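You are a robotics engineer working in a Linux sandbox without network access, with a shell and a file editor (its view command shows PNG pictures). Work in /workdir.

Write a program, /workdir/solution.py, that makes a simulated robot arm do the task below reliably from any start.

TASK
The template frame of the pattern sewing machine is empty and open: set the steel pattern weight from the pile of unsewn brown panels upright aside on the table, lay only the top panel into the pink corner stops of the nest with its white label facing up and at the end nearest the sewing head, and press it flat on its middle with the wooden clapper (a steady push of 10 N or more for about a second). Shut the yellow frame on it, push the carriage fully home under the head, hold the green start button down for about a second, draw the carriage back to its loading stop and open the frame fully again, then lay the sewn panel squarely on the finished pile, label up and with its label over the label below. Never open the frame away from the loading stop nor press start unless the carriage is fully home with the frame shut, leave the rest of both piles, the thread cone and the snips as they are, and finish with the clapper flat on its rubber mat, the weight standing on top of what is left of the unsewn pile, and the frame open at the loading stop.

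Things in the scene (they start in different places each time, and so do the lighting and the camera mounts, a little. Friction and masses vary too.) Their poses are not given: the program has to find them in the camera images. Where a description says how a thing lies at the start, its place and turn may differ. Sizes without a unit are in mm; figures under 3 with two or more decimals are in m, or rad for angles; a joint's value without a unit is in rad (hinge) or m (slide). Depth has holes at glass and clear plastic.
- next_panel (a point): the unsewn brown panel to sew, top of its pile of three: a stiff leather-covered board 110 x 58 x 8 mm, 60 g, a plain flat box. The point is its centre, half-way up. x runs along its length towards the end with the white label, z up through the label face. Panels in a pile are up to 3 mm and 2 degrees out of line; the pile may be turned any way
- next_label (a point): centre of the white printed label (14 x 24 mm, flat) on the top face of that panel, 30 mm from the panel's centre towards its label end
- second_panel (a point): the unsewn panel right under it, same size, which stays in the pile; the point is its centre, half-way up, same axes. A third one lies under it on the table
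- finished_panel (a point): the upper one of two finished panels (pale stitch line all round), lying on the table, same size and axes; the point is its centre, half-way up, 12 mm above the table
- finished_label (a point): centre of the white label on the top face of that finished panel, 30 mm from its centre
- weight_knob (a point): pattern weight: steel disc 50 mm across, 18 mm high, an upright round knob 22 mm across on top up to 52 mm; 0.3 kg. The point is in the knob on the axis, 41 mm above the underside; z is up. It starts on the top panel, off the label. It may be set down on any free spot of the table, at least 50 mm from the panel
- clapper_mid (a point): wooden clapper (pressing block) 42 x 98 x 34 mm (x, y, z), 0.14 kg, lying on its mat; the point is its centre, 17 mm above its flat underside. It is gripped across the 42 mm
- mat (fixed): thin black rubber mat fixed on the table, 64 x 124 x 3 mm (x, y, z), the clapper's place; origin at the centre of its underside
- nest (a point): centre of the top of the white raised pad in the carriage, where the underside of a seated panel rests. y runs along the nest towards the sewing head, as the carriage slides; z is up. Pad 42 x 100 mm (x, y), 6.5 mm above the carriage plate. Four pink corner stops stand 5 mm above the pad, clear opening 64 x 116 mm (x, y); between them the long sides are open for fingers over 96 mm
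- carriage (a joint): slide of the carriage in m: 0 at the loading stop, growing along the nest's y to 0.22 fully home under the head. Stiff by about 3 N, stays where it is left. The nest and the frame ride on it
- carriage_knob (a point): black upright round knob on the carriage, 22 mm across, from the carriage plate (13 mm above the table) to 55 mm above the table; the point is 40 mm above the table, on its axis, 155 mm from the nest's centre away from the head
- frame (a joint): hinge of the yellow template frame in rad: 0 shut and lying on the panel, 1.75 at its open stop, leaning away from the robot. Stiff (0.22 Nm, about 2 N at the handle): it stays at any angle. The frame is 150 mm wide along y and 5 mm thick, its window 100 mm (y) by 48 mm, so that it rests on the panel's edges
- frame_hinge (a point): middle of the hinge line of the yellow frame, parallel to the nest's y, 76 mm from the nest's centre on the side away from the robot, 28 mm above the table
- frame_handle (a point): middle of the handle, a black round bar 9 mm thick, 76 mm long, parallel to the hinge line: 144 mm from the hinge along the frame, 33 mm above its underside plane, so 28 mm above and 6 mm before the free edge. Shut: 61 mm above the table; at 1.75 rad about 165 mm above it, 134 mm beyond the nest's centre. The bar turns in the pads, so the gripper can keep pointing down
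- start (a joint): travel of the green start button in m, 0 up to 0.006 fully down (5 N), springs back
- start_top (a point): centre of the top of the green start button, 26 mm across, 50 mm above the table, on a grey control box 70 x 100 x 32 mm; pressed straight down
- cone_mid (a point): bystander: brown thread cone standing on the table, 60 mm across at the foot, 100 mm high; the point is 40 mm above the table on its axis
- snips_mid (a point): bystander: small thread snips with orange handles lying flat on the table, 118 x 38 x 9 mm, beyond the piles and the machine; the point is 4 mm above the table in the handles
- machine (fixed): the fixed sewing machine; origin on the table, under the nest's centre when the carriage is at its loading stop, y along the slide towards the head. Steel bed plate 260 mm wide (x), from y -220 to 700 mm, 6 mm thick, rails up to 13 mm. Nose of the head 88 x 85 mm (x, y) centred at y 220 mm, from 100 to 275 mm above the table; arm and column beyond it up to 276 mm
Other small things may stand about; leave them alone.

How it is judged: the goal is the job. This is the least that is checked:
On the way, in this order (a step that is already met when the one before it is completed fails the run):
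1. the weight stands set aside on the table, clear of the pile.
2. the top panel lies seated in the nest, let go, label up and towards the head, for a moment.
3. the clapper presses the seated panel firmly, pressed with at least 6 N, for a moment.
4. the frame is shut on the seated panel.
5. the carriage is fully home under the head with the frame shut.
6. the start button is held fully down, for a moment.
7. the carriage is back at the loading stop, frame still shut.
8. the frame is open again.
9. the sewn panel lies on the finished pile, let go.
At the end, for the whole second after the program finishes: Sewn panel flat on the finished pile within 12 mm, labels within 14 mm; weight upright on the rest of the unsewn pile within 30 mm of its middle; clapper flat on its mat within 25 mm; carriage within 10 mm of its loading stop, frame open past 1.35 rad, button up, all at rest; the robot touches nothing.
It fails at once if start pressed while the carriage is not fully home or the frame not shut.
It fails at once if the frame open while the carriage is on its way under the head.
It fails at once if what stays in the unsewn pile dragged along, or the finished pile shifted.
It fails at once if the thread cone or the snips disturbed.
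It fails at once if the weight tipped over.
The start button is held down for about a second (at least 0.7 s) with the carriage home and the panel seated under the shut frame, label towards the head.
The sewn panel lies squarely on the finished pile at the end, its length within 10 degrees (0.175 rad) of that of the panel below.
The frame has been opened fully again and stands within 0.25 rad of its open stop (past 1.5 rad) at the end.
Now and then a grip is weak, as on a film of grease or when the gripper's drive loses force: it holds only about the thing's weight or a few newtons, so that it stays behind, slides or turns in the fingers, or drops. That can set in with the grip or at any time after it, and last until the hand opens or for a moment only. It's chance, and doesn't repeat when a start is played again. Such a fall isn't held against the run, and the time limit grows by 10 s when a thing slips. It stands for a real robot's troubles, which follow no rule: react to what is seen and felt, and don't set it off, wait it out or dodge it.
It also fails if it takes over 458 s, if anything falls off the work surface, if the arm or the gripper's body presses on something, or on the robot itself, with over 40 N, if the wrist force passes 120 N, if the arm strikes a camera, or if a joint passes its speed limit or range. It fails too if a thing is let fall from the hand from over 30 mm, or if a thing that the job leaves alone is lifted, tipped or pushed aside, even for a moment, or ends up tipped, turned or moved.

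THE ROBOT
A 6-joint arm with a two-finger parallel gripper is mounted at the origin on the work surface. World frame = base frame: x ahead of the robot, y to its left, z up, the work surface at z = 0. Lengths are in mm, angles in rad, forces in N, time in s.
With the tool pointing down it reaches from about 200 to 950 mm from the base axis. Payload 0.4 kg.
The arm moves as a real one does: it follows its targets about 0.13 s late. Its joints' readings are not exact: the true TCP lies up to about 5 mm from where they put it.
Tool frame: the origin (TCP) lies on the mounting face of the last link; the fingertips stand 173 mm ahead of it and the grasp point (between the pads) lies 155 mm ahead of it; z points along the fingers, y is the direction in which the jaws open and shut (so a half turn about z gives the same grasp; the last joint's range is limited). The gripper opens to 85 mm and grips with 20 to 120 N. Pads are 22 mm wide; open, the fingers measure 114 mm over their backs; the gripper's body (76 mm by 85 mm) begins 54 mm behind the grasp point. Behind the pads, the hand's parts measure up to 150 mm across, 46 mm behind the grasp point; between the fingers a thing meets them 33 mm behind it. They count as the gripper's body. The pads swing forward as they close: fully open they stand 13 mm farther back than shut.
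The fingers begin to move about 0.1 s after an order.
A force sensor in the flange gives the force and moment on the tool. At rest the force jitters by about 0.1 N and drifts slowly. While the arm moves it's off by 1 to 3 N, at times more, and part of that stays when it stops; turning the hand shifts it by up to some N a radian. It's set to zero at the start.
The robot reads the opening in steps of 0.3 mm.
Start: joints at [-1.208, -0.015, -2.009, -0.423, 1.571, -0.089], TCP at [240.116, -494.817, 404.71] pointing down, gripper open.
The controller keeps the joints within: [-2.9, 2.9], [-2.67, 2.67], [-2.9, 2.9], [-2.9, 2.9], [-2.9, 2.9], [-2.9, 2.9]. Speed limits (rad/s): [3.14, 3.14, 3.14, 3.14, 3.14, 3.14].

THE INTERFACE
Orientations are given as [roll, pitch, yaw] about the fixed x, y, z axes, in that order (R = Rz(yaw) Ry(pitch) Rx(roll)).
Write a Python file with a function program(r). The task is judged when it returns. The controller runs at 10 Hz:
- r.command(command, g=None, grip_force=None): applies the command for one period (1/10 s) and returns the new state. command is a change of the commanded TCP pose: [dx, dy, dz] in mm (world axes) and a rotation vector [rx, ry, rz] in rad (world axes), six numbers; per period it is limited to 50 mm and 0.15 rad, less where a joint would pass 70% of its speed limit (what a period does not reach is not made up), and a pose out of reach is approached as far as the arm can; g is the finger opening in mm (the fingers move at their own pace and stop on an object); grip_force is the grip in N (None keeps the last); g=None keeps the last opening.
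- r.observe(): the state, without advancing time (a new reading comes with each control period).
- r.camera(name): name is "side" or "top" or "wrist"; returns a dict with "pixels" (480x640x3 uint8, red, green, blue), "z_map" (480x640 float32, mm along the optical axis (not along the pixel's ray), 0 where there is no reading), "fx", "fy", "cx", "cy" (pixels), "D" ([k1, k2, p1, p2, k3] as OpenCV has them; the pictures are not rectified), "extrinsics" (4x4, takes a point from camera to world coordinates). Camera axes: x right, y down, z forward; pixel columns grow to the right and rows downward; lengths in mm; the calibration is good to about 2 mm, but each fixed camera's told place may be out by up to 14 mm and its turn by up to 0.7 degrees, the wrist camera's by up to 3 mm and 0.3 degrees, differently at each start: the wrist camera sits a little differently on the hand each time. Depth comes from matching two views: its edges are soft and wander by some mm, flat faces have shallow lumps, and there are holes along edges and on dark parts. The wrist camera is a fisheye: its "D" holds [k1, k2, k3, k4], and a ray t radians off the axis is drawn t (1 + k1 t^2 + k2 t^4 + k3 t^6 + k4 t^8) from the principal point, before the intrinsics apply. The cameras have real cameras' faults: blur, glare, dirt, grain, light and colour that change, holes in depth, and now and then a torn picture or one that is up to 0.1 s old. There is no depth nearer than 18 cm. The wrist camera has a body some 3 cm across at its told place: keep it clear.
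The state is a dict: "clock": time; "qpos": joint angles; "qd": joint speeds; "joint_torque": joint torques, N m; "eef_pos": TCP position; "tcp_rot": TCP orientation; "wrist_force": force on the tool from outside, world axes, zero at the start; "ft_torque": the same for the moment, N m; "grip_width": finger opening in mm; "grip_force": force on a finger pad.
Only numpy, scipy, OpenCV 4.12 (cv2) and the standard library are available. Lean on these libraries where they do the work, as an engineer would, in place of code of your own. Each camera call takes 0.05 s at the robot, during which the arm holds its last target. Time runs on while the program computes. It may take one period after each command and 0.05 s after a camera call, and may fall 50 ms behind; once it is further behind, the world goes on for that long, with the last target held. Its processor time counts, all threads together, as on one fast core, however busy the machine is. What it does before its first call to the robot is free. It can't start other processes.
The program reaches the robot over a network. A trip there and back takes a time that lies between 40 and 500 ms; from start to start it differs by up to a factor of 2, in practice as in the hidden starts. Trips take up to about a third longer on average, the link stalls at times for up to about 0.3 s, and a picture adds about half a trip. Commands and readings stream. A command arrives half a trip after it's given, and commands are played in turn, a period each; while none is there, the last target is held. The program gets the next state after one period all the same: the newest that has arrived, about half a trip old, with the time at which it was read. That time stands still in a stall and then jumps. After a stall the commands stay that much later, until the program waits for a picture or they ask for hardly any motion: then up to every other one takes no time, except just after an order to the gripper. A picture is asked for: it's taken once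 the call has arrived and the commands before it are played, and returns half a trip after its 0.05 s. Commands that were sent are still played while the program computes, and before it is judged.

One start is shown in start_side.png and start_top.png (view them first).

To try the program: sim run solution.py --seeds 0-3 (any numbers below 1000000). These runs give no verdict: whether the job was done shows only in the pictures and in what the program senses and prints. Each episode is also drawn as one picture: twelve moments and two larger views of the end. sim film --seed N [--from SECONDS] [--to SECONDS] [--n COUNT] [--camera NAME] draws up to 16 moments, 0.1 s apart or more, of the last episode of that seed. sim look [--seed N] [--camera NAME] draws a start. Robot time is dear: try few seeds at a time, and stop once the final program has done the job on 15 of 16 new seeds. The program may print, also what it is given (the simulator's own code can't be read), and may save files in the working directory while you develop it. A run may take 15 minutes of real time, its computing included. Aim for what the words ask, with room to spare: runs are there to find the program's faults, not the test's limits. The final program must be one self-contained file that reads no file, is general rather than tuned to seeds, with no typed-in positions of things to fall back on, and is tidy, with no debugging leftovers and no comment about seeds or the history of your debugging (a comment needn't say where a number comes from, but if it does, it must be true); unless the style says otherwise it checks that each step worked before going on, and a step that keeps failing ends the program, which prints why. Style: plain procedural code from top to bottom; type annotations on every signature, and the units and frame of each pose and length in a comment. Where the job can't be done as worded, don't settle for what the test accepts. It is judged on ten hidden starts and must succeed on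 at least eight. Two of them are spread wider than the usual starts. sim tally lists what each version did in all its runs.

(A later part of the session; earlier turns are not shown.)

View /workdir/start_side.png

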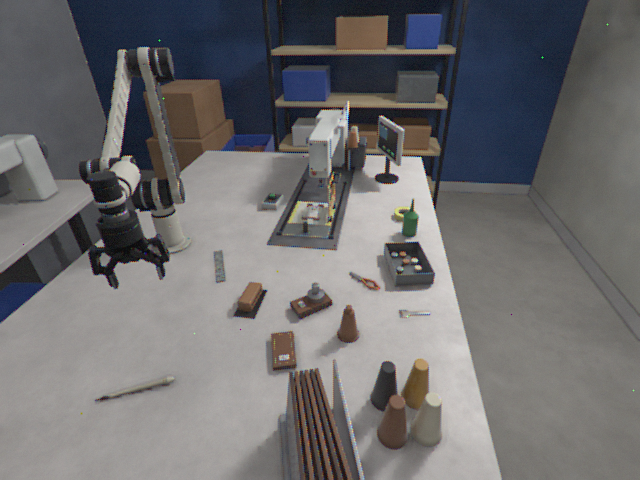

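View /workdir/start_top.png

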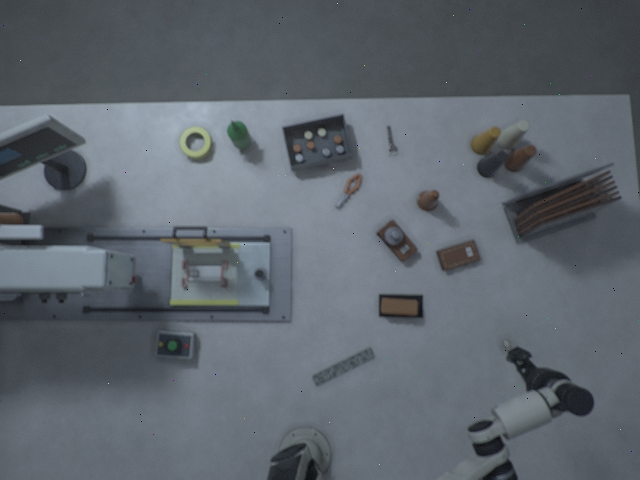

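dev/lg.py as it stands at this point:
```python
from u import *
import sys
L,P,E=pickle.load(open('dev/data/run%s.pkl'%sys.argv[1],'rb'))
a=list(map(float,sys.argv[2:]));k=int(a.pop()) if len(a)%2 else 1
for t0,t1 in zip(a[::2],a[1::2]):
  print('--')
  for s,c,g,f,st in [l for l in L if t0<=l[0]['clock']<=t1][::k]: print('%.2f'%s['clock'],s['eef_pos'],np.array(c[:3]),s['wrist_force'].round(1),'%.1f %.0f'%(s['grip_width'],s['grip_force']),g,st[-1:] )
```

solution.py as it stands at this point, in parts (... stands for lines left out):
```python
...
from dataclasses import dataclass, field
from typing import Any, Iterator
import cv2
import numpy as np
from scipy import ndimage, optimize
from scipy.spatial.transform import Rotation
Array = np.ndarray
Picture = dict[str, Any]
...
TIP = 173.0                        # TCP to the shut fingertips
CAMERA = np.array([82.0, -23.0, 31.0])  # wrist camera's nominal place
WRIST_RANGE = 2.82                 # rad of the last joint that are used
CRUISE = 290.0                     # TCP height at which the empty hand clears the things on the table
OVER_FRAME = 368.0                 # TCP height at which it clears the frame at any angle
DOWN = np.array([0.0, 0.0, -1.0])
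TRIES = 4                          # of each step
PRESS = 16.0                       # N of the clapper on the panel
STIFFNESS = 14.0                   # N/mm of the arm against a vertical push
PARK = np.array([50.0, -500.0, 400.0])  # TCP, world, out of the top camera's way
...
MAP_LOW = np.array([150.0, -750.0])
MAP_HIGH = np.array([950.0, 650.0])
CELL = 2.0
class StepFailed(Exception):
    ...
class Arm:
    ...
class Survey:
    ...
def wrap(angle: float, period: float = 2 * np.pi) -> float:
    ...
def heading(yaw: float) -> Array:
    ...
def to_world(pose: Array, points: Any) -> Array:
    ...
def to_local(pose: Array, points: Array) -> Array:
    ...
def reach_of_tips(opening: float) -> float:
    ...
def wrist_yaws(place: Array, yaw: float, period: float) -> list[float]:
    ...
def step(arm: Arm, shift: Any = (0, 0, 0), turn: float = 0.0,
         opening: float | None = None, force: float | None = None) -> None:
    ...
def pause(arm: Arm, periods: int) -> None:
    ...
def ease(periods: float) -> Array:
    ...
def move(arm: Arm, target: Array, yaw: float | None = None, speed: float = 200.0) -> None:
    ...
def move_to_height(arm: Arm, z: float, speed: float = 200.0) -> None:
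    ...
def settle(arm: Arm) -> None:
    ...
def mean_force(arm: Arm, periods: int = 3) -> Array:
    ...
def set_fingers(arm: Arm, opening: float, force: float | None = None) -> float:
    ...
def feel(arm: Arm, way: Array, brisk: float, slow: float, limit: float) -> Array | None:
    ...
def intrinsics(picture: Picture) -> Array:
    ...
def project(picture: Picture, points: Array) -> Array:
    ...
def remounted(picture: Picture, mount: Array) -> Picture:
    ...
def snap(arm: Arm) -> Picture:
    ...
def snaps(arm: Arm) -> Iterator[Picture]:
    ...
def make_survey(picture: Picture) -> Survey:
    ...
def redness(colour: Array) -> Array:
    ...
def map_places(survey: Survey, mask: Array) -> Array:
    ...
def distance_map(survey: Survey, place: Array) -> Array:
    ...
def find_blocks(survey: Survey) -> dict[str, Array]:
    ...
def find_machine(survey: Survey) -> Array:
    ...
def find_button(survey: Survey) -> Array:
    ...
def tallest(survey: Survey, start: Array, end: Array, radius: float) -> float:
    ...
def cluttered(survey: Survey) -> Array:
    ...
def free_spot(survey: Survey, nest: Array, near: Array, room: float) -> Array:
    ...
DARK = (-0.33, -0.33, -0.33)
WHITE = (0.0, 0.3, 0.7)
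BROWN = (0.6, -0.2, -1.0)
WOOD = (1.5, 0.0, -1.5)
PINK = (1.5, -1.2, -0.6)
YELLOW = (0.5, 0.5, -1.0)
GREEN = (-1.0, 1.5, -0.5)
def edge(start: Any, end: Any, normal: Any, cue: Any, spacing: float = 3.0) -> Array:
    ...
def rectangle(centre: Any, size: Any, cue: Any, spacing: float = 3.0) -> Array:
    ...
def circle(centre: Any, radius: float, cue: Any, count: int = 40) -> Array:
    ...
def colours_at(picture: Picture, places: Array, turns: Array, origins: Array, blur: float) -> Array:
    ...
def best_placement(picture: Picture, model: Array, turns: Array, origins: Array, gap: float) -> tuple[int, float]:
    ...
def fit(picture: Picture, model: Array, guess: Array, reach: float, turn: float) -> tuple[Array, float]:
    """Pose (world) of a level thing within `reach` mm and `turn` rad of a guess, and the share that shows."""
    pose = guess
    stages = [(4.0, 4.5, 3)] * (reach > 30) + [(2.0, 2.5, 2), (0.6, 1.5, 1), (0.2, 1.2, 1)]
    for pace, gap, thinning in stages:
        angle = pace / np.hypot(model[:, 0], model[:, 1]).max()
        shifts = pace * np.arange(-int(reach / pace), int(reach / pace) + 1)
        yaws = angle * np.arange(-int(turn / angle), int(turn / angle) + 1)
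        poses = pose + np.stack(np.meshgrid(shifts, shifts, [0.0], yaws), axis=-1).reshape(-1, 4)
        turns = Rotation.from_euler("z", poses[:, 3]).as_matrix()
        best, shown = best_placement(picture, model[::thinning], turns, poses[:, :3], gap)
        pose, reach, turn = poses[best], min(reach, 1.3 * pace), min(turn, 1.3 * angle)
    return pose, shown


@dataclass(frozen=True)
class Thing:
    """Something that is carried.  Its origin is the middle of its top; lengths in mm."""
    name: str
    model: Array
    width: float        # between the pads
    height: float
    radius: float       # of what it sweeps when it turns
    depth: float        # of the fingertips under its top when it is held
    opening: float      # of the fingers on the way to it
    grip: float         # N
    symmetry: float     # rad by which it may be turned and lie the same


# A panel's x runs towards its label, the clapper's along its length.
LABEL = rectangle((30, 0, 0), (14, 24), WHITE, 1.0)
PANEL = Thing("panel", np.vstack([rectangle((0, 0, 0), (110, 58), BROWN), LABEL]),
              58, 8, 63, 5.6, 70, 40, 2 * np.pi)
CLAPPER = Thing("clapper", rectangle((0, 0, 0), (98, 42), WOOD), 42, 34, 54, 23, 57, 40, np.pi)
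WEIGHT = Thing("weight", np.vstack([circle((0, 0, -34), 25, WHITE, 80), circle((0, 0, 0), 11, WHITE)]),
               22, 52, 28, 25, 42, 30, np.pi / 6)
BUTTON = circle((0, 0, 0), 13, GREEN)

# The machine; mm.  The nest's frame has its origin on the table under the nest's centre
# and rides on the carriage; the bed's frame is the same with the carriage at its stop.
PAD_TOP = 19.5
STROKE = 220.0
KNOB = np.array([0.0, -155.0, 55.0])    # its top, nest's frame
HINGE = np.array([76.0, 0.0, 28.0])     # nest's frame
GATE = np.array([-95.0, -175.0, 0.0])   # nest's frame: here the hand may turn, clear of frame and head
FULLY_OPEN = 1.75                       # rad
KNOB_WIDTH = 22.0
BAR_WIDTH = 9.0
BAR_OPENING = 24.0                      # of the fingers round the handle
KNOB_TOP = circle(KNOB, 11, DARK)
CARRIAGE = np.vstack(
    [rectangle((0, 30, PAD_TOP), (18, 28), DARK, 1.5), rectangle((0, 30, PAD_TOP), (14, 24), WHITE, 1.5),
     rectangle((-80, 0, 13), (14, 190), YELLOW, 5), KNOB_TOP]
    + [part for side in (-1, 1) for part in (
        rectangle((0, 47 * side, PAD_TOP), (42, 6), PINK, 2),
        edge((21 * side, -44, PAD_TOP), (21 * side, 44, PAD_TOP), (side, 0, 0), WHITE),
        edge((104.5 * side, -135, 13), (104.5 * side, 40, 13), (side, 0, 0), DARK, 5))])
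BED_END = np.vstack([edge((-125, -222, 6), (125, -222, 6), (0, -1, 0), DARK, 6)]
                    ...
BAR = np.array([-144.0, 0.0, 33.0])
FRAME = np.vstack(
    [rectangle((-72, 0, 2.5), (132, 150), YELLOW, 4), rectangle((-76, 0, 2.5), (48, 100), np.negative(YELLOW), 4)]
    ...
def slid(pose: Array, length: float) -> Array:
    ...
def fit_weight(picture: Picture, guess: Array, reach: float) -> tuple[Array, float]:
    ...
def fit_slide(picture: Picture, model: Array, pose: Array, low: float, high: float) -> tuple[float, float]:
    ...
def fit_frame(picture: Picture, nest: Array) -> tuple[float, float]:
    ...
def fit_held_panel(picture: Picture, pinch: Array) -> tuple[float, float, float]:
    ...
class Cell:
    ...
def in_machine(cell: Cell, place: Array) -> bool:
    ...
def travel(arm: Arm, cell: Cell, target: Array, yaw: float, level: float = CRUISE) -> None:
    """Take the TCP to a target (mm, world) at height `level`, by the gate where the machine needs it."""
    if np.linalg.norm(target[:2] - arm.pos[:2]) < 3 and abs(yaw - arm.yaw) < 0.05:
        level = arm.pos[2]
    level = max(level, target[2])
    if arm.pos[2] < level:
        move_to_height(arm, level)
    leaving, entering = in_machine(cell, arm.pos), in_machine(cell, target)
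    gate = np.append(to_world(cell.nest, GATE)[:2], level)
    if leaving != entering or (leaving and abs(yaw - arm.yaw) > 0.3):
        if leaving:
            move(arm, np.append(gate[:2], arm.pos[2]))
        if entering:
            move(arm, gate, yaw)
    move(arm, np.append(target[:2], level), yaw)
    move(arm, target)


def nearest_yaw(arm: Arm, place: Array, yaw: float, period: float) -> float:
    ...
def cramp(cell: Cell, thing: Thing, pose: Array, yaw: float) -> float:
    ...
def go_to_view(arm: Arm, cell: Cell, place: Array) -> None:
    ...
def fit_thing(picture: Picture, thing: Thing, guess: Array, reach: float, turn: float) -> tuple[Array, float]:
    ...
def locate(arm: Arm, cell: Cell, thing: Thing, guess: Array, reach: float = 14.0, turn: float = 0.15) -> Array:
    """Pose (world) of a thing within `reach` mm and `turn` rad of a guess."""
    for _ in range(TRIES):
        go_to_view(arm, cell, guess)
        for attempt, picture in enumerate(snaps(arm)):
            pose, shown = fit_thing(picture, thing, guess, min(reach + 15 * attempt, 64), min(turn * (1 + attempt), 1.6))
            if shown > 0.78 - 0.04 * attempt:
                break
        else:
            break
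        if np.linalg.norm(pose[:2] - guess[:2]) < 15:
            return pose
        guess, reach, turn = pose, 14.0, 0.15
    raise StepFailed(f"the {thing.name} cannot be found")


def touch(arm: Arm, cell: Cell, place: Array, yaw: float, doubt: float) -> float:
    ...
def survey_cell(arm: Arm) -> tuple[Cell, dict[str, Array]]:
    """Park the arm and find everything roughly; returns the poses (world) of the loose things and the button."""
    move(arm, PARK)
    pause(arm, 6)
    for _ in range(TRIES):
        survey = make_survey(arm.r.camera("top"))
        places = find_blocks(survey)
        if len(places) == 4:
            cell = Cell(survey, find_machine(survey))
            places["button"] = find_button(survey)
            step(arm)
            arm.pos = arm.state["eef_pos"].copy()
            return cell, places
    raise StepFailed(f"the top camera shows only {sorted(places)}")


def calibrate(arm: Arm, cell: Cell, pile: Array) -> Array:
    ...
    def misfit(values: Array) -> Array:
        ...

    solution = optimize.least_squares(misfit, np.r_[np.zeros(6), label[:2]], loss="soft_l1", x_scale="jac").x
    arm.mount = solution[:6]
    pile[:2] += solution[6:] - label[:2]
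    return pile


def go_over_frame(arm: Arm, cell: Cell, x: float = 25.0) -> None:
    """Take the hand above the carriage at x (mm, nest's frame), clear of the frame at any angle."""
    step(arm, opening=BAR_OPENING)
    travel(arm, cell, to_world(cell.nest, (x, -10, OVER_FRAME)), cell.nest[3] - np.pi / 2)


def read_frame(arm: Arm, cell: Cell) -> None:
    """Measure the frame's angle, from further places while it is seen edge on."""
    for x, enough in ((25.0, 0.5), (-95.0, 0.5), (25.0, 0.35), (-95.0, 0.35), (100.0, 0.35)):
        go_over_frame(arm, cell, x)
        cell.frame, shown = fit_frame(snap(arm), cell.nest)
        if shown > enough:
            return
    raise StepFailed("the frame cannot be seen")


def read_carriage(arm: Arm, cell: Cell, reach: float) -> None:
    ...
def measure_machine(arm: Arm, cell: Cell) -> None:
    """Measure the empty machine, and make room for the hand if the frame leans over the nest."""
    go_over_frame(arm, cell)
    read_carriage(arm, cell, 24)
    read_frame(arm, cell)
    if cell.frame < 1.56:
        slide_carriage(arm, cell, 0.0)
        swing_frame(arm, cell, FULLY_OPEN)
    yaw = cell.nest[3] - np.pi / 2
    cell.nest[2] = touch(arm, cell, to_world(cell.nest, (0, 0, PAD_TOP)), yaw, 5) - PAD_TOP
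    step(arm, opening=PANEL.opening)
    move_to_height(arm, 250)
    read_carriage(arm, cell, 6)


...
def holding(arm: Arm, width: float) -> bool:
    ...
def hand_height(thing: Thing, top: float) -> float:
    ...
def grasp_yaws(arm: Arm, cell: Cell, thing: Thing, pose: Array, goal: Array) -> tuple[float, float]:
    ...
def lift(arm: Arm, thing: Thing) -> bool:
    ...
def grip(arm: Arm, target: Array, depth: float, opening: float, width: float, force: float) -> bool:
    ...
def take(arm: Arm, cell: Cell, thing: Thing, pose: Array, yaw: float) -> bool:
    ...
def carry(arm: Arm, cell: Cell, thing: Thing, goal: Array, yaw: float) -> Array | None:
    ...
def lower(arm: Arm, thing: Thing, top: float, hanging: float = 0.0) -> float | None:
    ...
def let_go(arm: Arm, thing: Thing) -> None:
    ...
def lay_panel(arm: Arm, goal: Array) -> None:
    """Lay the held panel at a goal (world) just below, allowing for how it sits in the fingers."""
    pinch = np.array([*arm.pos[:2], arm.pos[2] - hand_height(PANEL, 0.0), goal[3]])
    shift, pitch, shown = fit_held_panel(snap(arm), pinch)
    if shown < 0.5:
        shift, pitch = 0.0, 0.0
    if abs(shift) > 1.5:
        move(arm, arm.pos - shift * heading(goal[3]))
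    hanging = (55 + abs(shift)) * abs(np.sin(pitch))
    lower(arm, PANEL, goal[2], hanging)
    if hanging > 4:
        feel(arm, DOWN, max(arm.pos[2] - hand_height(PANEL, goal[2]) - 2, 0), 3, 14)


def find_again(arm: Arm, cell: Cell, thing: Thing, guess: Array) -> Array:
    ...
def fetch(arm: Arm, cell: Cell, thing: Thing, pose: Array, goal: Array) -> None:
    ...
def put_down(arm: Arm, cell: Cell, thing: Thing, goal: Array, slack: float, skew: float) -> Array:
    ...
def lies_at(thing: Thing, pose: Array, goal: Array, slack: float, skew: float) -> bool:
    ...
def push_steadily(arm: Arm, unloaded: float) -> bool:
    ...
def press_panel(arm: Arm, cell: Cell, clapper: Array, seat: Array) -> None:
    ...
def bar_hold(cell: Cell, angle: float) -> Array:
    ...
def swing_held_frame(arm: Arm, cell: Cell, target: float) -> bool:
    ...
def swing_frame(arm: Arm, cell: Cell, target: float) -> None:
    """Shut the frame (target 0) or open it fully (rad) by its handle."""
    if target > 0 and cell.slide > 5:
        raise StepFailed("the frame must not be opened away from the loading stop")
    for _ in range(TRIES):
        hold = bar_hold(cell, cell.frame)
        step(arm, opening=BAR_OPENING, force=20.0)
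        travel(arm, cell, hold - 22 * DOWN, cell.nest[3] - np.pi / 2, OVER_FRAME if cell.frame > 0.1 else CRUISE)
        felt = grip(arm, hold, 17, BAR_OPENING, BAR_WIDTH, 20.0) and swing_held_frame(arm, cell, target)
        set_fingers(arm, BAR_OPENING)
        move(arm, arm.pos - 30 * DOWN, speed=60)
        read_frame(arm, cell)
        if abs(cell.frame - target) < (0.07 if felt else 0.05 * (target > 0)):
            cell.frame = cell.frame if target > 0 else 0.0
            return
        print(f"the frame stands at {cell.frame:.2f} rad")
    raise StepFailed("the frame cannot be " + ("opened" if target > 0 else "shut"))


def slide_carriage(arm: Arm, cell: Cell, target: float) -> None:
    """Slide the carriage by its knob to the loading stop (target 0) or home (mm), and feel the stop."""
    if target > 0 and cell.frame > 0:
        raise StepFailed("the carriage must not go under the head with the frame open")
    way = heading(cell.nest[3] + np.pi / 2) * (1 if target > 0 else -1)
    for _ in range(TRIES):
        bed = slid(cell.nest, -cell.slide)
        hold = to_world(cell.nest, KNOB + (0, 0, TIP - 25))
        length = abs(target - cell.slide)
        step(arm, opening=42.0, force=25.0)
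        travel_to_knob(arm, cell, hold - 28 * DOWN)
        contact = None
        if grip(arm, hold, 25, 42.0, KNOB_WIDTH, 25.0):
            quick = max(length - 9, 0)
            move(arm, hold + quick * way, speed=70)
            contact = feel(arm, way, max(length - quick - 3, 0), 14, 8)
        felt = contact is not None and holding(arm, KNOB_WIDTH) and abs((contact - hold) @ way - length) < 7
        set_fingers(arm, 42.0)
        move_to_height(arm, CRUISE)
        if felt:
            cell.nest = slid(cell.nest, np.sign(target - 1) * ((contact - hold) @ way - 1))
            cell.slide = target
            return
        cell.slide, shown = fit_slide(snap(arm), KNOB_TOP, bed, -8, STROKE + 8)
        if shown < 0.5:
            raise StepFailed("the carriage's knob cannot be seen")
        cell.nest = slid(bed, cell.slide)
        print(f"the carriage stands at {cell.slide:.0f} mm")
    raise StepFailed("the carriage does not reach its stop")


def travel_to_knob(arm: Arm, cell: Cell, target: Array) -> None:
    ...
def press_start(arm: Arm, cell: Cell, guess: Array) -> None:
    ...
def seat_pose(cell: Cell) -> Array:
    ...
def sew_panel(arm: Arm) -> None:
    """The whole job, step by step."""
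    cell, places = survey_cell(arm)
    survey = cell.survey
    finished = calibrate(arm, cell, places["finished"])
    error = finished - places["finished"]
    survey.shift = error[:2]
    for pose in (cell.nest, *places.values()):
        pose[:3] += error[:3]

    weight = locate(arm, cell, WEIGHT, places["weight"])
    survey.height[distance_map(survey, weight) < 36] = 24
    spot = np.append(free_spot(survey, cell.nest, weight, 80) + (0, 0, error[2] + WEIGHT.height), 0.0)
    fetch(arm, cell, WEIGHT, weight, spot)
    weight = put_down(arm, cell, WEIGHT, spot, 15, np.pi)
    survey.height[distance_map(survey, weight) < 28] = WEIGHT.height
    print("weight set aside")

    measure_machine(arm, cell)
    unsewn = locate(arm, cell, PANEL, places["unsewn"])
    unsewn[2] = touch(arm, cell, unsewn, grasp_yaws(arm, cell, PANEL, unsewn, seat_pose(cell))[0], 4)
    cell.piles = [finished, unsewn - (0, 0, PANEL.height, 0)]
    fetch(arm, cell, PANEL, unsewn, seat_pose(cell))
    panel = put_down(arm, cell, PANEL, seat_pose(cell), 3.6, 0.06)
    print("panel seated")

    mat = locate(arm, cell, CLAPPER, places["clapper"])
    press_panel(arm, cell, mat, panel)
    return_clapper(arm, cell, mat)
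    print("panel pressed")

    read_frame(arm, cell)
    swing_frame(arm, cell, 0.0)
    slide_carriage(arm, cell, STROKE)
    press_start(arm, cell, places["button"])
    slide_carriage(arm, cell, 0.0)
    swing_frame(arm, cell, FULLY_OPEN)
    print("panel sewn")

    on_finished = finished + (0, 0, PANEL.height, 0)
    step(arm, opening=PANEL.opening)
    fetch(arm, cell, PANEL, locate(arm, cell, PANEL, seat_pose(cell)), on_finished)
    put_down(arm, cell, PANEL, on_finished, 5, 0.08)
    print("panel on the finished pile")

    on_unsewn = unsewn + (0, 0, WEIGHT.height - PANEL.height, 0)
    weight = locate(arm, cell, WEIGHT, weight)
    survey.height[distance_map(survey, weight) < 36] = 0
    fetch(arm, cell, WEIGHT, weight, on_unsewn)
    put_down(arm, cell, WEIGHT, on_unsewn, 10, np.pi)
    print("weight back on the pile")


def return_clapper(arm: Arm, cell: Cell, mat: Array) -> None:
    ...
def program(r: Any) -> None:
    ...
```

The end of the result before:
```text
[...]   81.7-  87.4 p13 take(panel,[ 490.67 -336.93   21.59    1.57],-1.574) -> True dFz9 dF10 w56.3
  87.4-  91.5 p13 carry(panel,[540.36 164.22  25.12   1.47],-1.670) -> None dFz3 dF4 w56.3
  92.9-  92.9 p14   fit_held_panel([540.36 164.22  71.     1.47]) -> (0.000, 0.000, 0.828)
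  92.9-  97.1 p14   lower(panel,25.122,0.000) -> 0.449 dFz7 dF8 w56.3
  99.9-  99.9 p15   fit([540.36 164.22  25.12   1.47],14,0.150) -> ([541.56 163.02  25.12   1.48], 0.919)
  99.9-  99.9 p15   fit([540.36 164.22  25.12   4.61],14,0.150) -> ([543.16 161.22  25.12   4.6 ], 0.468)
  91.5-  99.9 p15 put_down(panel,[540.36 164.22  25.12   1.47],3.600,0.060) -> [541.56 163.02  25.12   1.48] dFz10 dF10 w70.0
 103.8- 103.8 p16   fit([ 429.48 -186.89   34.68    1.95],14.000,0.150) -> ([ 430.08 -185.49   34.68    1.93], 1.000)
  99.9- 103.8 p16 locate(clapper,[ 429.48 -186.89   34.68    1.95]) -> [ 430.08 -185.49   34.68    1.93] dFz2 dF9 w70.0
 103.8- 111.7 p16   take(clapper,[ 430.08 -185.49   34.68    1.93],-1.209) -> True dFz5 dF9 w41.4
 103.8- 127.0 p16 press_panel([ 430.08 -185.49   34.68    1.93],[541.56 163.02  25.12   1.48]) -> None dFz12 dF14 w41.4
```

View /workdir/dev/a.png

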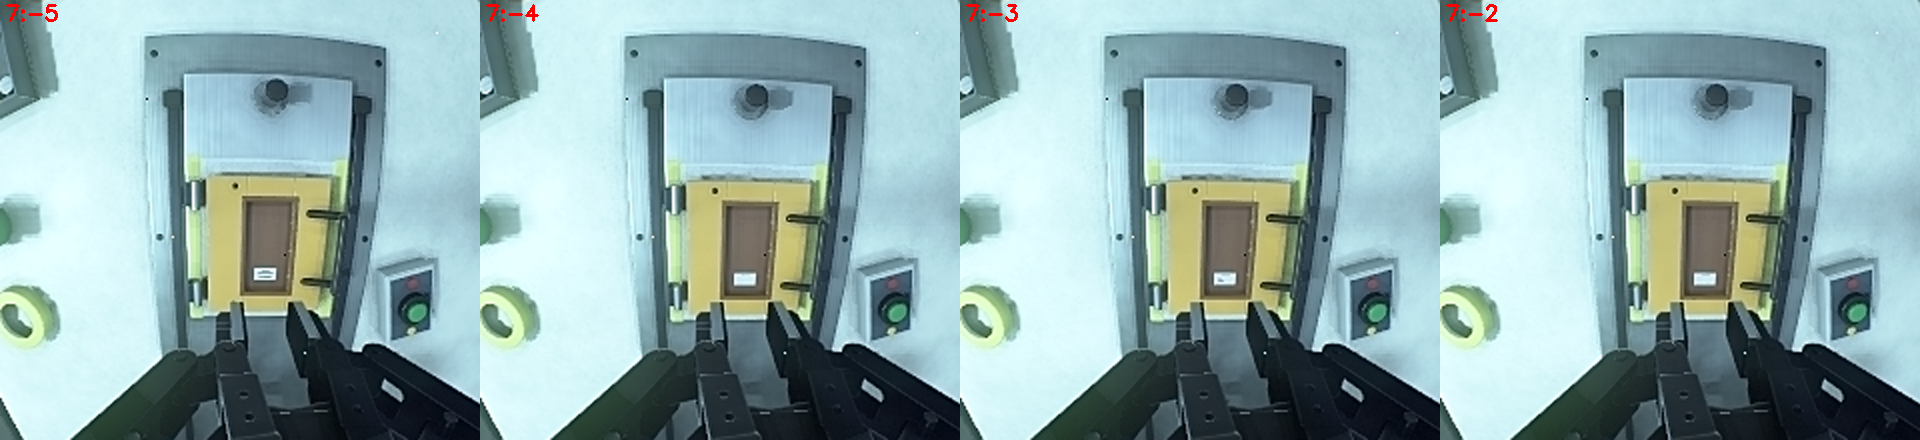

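```bash
cd /workdir; python3 dev/lg.py 7 172 196 4; python3 - <<'E'
exec(open('dev/ed.py').read())
body("    for x, enough in ((25.0","    raise StepFailed(\"the frame cannot be seen",'''    for x, enough in ((-190.0, 0.5), (25.0, 0.5), (-110.0, 0.4), (90.0, 0.35)):
        go_over_frame(arm, cell, x)
        picture = snap(arm)
        drift, shown = fit_slide(picture, PLATE, cell.nest, -12, 12)
        if shown > 0.5:
            cell.nest, cell.slide = slid(cell.nest, drift), cell.slide + drift
        cell.frame, shown = fit_frame(picture, cell.nest)
        if shown > enough:
            return
''')
rep('"""Measure the frame\'s angle, from further places while it is seen edge on."""','"""Measure the frame\'s angle and any drift of the carriage, from other places if the frame is seen edge on."""')
rep("x: float = 25.0) -> None","x: float) -> None")
rep("    go_over_frame(arm, cell)\n","    go_over_frame(arm, cell, 0.0)\n")
rep("KNOB_TOP = circle(KNOB, 11, DARK)\n","PLATE = np.vstack([circle(KNOB, 11, DARK), rectangle((-80, 0, 13), (14, 190), YELLOW, 5)])\n")
rep('''     rectangle((-80, 0, 13), (14, 190), YELLOW, 5), KNOB_TOP]''','''     PLATE]''')
rep("fit_slide(snap(arm), KNOB_TOP, bed, -8, STROKE + 8)\n        if shown < 0.5:","fit_slide(snap(arm), PLATE, bed, -8, STROKE + 8)\n        if shown < 0.3:")
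rep("    if leaving != entering or (leaving and abs(yaw - arm.yaw) > 0.3):","    if level < OVER_FRAME - 10 and (leaving != entering or (leaving and abs(yaw - arm.yaw) > 0.3)):")
rep("(0.07 if felt else 0.05 * (target > 0))","(0.1 if felt else 0.05 * (target > 0))")
rep('''    if abs(shift) > 1.5:
        move(arm, arm.pos - shift * heading(goal[3]))
''','''    # A small shift is as likely the picture's error as the grip's, so only half of it is made good.
    move(arm, arm.pos - (shift - np.clip(shift / 2, -1, 1)) * heading(goal[3]))
''')
rep('''    if target > 0 and cell.slide > 5:
        raise StepFailed("the frame must not be opened away from the loading stop")
    for _ in range(TRIES):
''','''    for _ in range(TRIES):
        if target > 0 and cell.slide > 6:
            slide_carriage(arm, cell, 0.0)
''')
rep('''        slide_carriage(arm, cell, 0.0)
        swing_frame(arm, cell, FULLY_OPEN)
    yaw''','''        swing_frame(arm, cell, FULLY_OPEN)
    yaw''')
rep('"""Shut the frame (target 0) or open it fully (rad) by its handle."""','"""Shut the frame (target 0) or, only at the loading stop, open it fully (rad) by its handle."""')
save()
E
sed -n '/^def travel(/,/^def nearest/p' solution.py
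```

```text
--
172.07 [663.96 200.47 320.61] [0. 0. 0.] [ 0.6 -1.2  1. ] 8.0 24 None ('swing_held_frame',)
172.46 [663.96 200.47 320.61] [-1.34  0.07  0.56] [ 1.7 -0.3  1.2] 8.0 24 None ('swing_held_frame',)
172.85 [663.39 200.36 320.82] [-3.46  0.19  1.17] [ 3.4 -0.6  2.9] 8.0 24 None ('swing_held_frame',)
173.28 [652.64 200.79 324.9 ] [-5.45  0.3   1.1 ] [ 4.  -0.4  2.7] 8.0 24 None ('swing_held_frame',)
173.66 [635.37 201.97 329.96] [-7.02  0.38  0.19] [ 4.3 -0.3  3.2] 8.0 24 None ('swing_held_frame',)
174.07 [609.87 203.32 332.87] [-7.79  0.42 -1.39] [ 4.  -0.5  4.7] 8.0 24 None ('swing_held_frame',)
174.47 [579.77 204.89 329.5 ] [-7.53  0.41 -3.16] [ 2.8 -1.2  3. ] 8.0 24 None ('swing_held_frame',)
174.87 [548.78 206.52 319.8 ] [-6.33  0.34 -4.49] [ 2.9 -0.5 -0.6] 8.0 24 None ('swing_held_frame',)
175.26 [521.62 207.83 305.77] [-4.6   0.25 -4.89] [ 4.  -1.6 -0.4] 8.0 24 None ('swing_held_frame',)
175.63 [500.68 208.85 288.29] [-2.88  0.16 -4.25] [ 1.9 -3.   1.5] 8.0 24 None ('swing_held_frame',)
176.06 [484.46 209.53 270.16] [-1.43  0.08 -2.78] [ 5.9 -2.9 -0.2] 8.0 23 None ('swing_held_frame',)
176.42 [476.   210.47 255.44] [-0.36  0.02 -0.79] [ 0.9 -4.   2.4] 8.0 23 None ('swing_held_frame',)
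176.86 [471.81 210.84 246.3 ] [0. 0. 0.] [ 0.6 -3.7  2.1] 8.0 23 None ('feel',)
177.28 [471.42 210.9  245.54] [-0.38  0.02 -1.12] [ 0.2 -4.   2.1] 8.0 24 None ('feel',)
177.66 [471.24 210.89 244.92] [-0.03  0.   -0.08] [-0.3 -3.5  3.1] 8.0 24 None ('feel',)
178.03 [469.77 210.98 240.91] [-0.38  0.02 -1.12] [-2.4 -3.7  3. ] 8.0 24 None ('feel',)
178.44 [468.7  211.12 237.93] [-0.38  0.02 -1.12] [-3.5 -4.1  3.6] 8.0 24 None ('feel',)
178.87 [467.74 211.18 235.14] [-0.1   0.01 -0.3 ] [-4.7 -3.6  4.2] 8.0 24 None ('feel',)
179.27 [466.45 211.25 231.23] [-0.38  0.02 -1.12] [-4.6 -3.4  3.8] 8.0 24 None ('feel',)
179.64 [465.67 211.26 228.83] [-0.19  0.01 -0.56] [-4.  -3.2  3.4] 8.0 24 None ('feel',)
179.99 [464.69 211.39 225.83] [-0.3   0.02 -0.89] [-4.6 -2.9  3.3] 8.0 24 None ('feel',)
180.47 [463.69 211.38 222.55] [-0.03  0.   -0.08] [-4.1 -2.9  3.5] 8.0 24 None ('feel',)
180.88 [463.06 211.37 220.31] [-0.13  0.01 -0.37] [-3.  -2.3  2.9] 8.0 24 None ('feel',)
181.25 [462.93 211.33 219.92] [-0.03  0.   -0.08] [-1.9 -2.1  3.1] 8.0 24 None ('feel',)
181.66 [462.64 211.35 218.92] [-0.08  0.   -0.22] [-0.7 -2.1  2.4] 8.0 24 None ('feel',)
182.07 [462.42 211.33 218.43] [-0.06  0.   -0.17] [-1.8 -2.3  5.9] 8.0 24 None ('feel',)
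182.47 [462.28 211.3  218.35] [-0.03  0.   -0.08] [-3.7 -3.1  8.9] 8.0 25 None ('feel',)
182.85 [462.15 211.34 218.28] [-0.03  0.   -0.08] [-5.3 -4.1 10.9] 8.0 25 None ('feel',)
183.24 [462.06 211.6  218.25] [-0.03  0.   -0.08] [-5.  -3.3 11.4] 8.0 25 None ('feel',)
183.67 [461.95 211.98 218.2 ] [-0.03  0.   -0.08] [-5.  -3.3 12. ] 8.0 25 None ('feel',)
184.07 [461.84 212.29 218.19] [0. 0. 0.] [-4.9 -3.3 12.8] 8.0 25 24.0 ('swing_frame',)
184.45 [461.67 212.32 217.65] [0. 0. 0.] [ 2.5 -1.   1.6] 10.4 0 None ('swing_frame',)
184.78 [461.04 212.   216.24] [0.   0.   9.27] [ 0.1 -1.   0. ] 24.1 0 None ('swing_frame',)
185.26 [461.88 210.92 225.71] [0.   0.   3.55] [ 1.1 -0.9  0.1] 24.1 0 None ('swing_frame',)
185.66 [462.16 210.83 250.7 ] [ 0.    0.   20.43] [-0.4 -1.6 -0.9] 24.1 0 None ('swing_frame',)
186.05 [462.67 210.46 303.61] [0.   0.   3.55] [ 0.2 -2.2 -1.5] 24.1 0 None ('swing_frame',)
186.46 [462.4  210.83 363.15] [17.65 -2.87  0.  ] [-0.3 -0.8  0.2] 24.1 0 None ('swing_frame',)
186.82 [480.99 209.34 366.24] [ 3.51 -0.57  0.  ] [-1.  -0.5 -0.8] 24.1 0 None ('swing_frame',)
187.27 [547.86 195.95 366.15] [0. 0. 0.] [ 0.2 -1.4 -1.1] 24.1 0 None ('swing_frame',)
188.15 [554.47 196.11 365.59] [0.   0.   1.19] [ 0.2 -0.9 -0.2] 24.1 0 None ('swing_frame',)
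188.57 [554.54 196.37 365.77] [-14.12   2.39   0.  ] [ 0.1 -1.2 -0.1] 24.1 0 None ('swing_frame',)
188.99 [539.56 199.07 368.33] [-9.43  1.6   0.  ] [ 0.6 -2.1 -0.6] 24.1 0 None ('swing_frame',)
189.40 [478.56 211.16 368.45] [  0.     0.   -17.93] [-2.1 -1.4  0. ] 24.1 0 None ('swing_frame',)
189.80 [467.11 211.57 348.97] [  0.     0.   -11.98] [ 0.7 -2.1  1. ] 24.1 0 None ('swing_frame',)
190.19 [466.98 211.49 274.61] [0. 0. 0.] [ 1.2 -1.4 -0.5] 24.1 0 None ('feel',)
190.58 [467.8  210.15 258.1 ] [0. 0. 0.] [-0.2 -1.2  0.7] 24.1 0 None ('feel',)
190.98 [467.48 210.72 257.47] [ 0.    0.   -1.12] [ 0.2 -0.8 -0. ] 24.1 0 None ('feel',)
191.40 [467.33 211.1  256.04] [ 0.    0.   -0.36] [-0.  -1.6  1.3] 24.1 0 None ('feel',)
191.80 [467.32 211.05 252.42] [ 0.    0.   -1.02] [ 0.3 -0.8 -0.2] 24.1 0 None ('feel',)
192.20 [467.31 211.07 248.9 ] [ 0.   0.  -0.6] [ 0.1 -1.1 -0.3] 24.1 0 None ('feel',)
192.60 [467.34 211.05 246.13] [ 0.  0. -0.] [ 0.4 -0.5  0.3] 24.1 0 None ('feel',)
192.97 [467.32 211.08 244.42] [ 0.   0.  -4.5] [-0.  -0.9 -0.3] 24.1 0 None ('swing_frame',)
193.37 [467.45 211.09 242.14] [0. 0. 0.] [-0.2 -1.8 -0.3] 24.1 0 None ('swing_frame',)
193.81 [464.54 213.56 234.1 ] [0. 0. 0.] [-24.5   0.4  23.8] 3.9 25 None ('swing_frame',)
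193.98 [464.33 214.63 234.49] [0. 0. 0.] [-15.6   0.5  17.3] 3.6 19 24.0 ('swing_frame',)
194.51 [464.35 214.69 234.53] [0. 0. 0.] [-15.6   0.4  17.4] 3.6 19 None ('swing_frame',)
194.99 [466.45 211.04 234.6 ] [0.  0.  7.5] [ 0.4 -1.4 -0.1] 24.1 0 None ('swing_frame',)
195.40 [467.22 210.85 235.74] [0. 0. 0.] [ 0.1 -0.9 -0.7] 24.1 0 24.0 ('swing_frame',)
195.81 [467.63 210.74 264.33] [ 0.    0.   19.17] [-0.3 -1.1 -0.1] 24.1 0 None ('swing_frame',)
def travel(arm: Arm, cell: Cell, target: Array, yaw: float, level: float = CRUISE) -> None:
    """Take the TCP to a target (mm, world) at height `level`, by the gate where the machine needs it."""
    if np.linalg.norm(target[:2] - arm.pos[:2]) < 3 and abs(yaw - arm.yaw) < 0.05:
        level = arm.pos[2]
    level = max(level, target[2])
    if arm.pos[2] < level:
        move_to_height(arm, level)
    leaving, entering = in_machine(cell, arm.pos), in_machine(cell, target)
    gate = np.append(to_world(cell.nest, GATE)[:2], level)
    if level < OVER_FRAME - 10 and (leaving != entering or (leaving and abs(yaw - arm.yaw) > 0.3)):
        if leaving:
            move(arm, np.append(gate[:2], arm.pos[2]))
        if entering:
            move(arm, gate, yaw)
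    move(arm, np.append(target[:2], level), yaw)
    move(arm, target)


def nearest_yaw(arm: Arm, place: Array, yaw: float, period: float) -> float:
```

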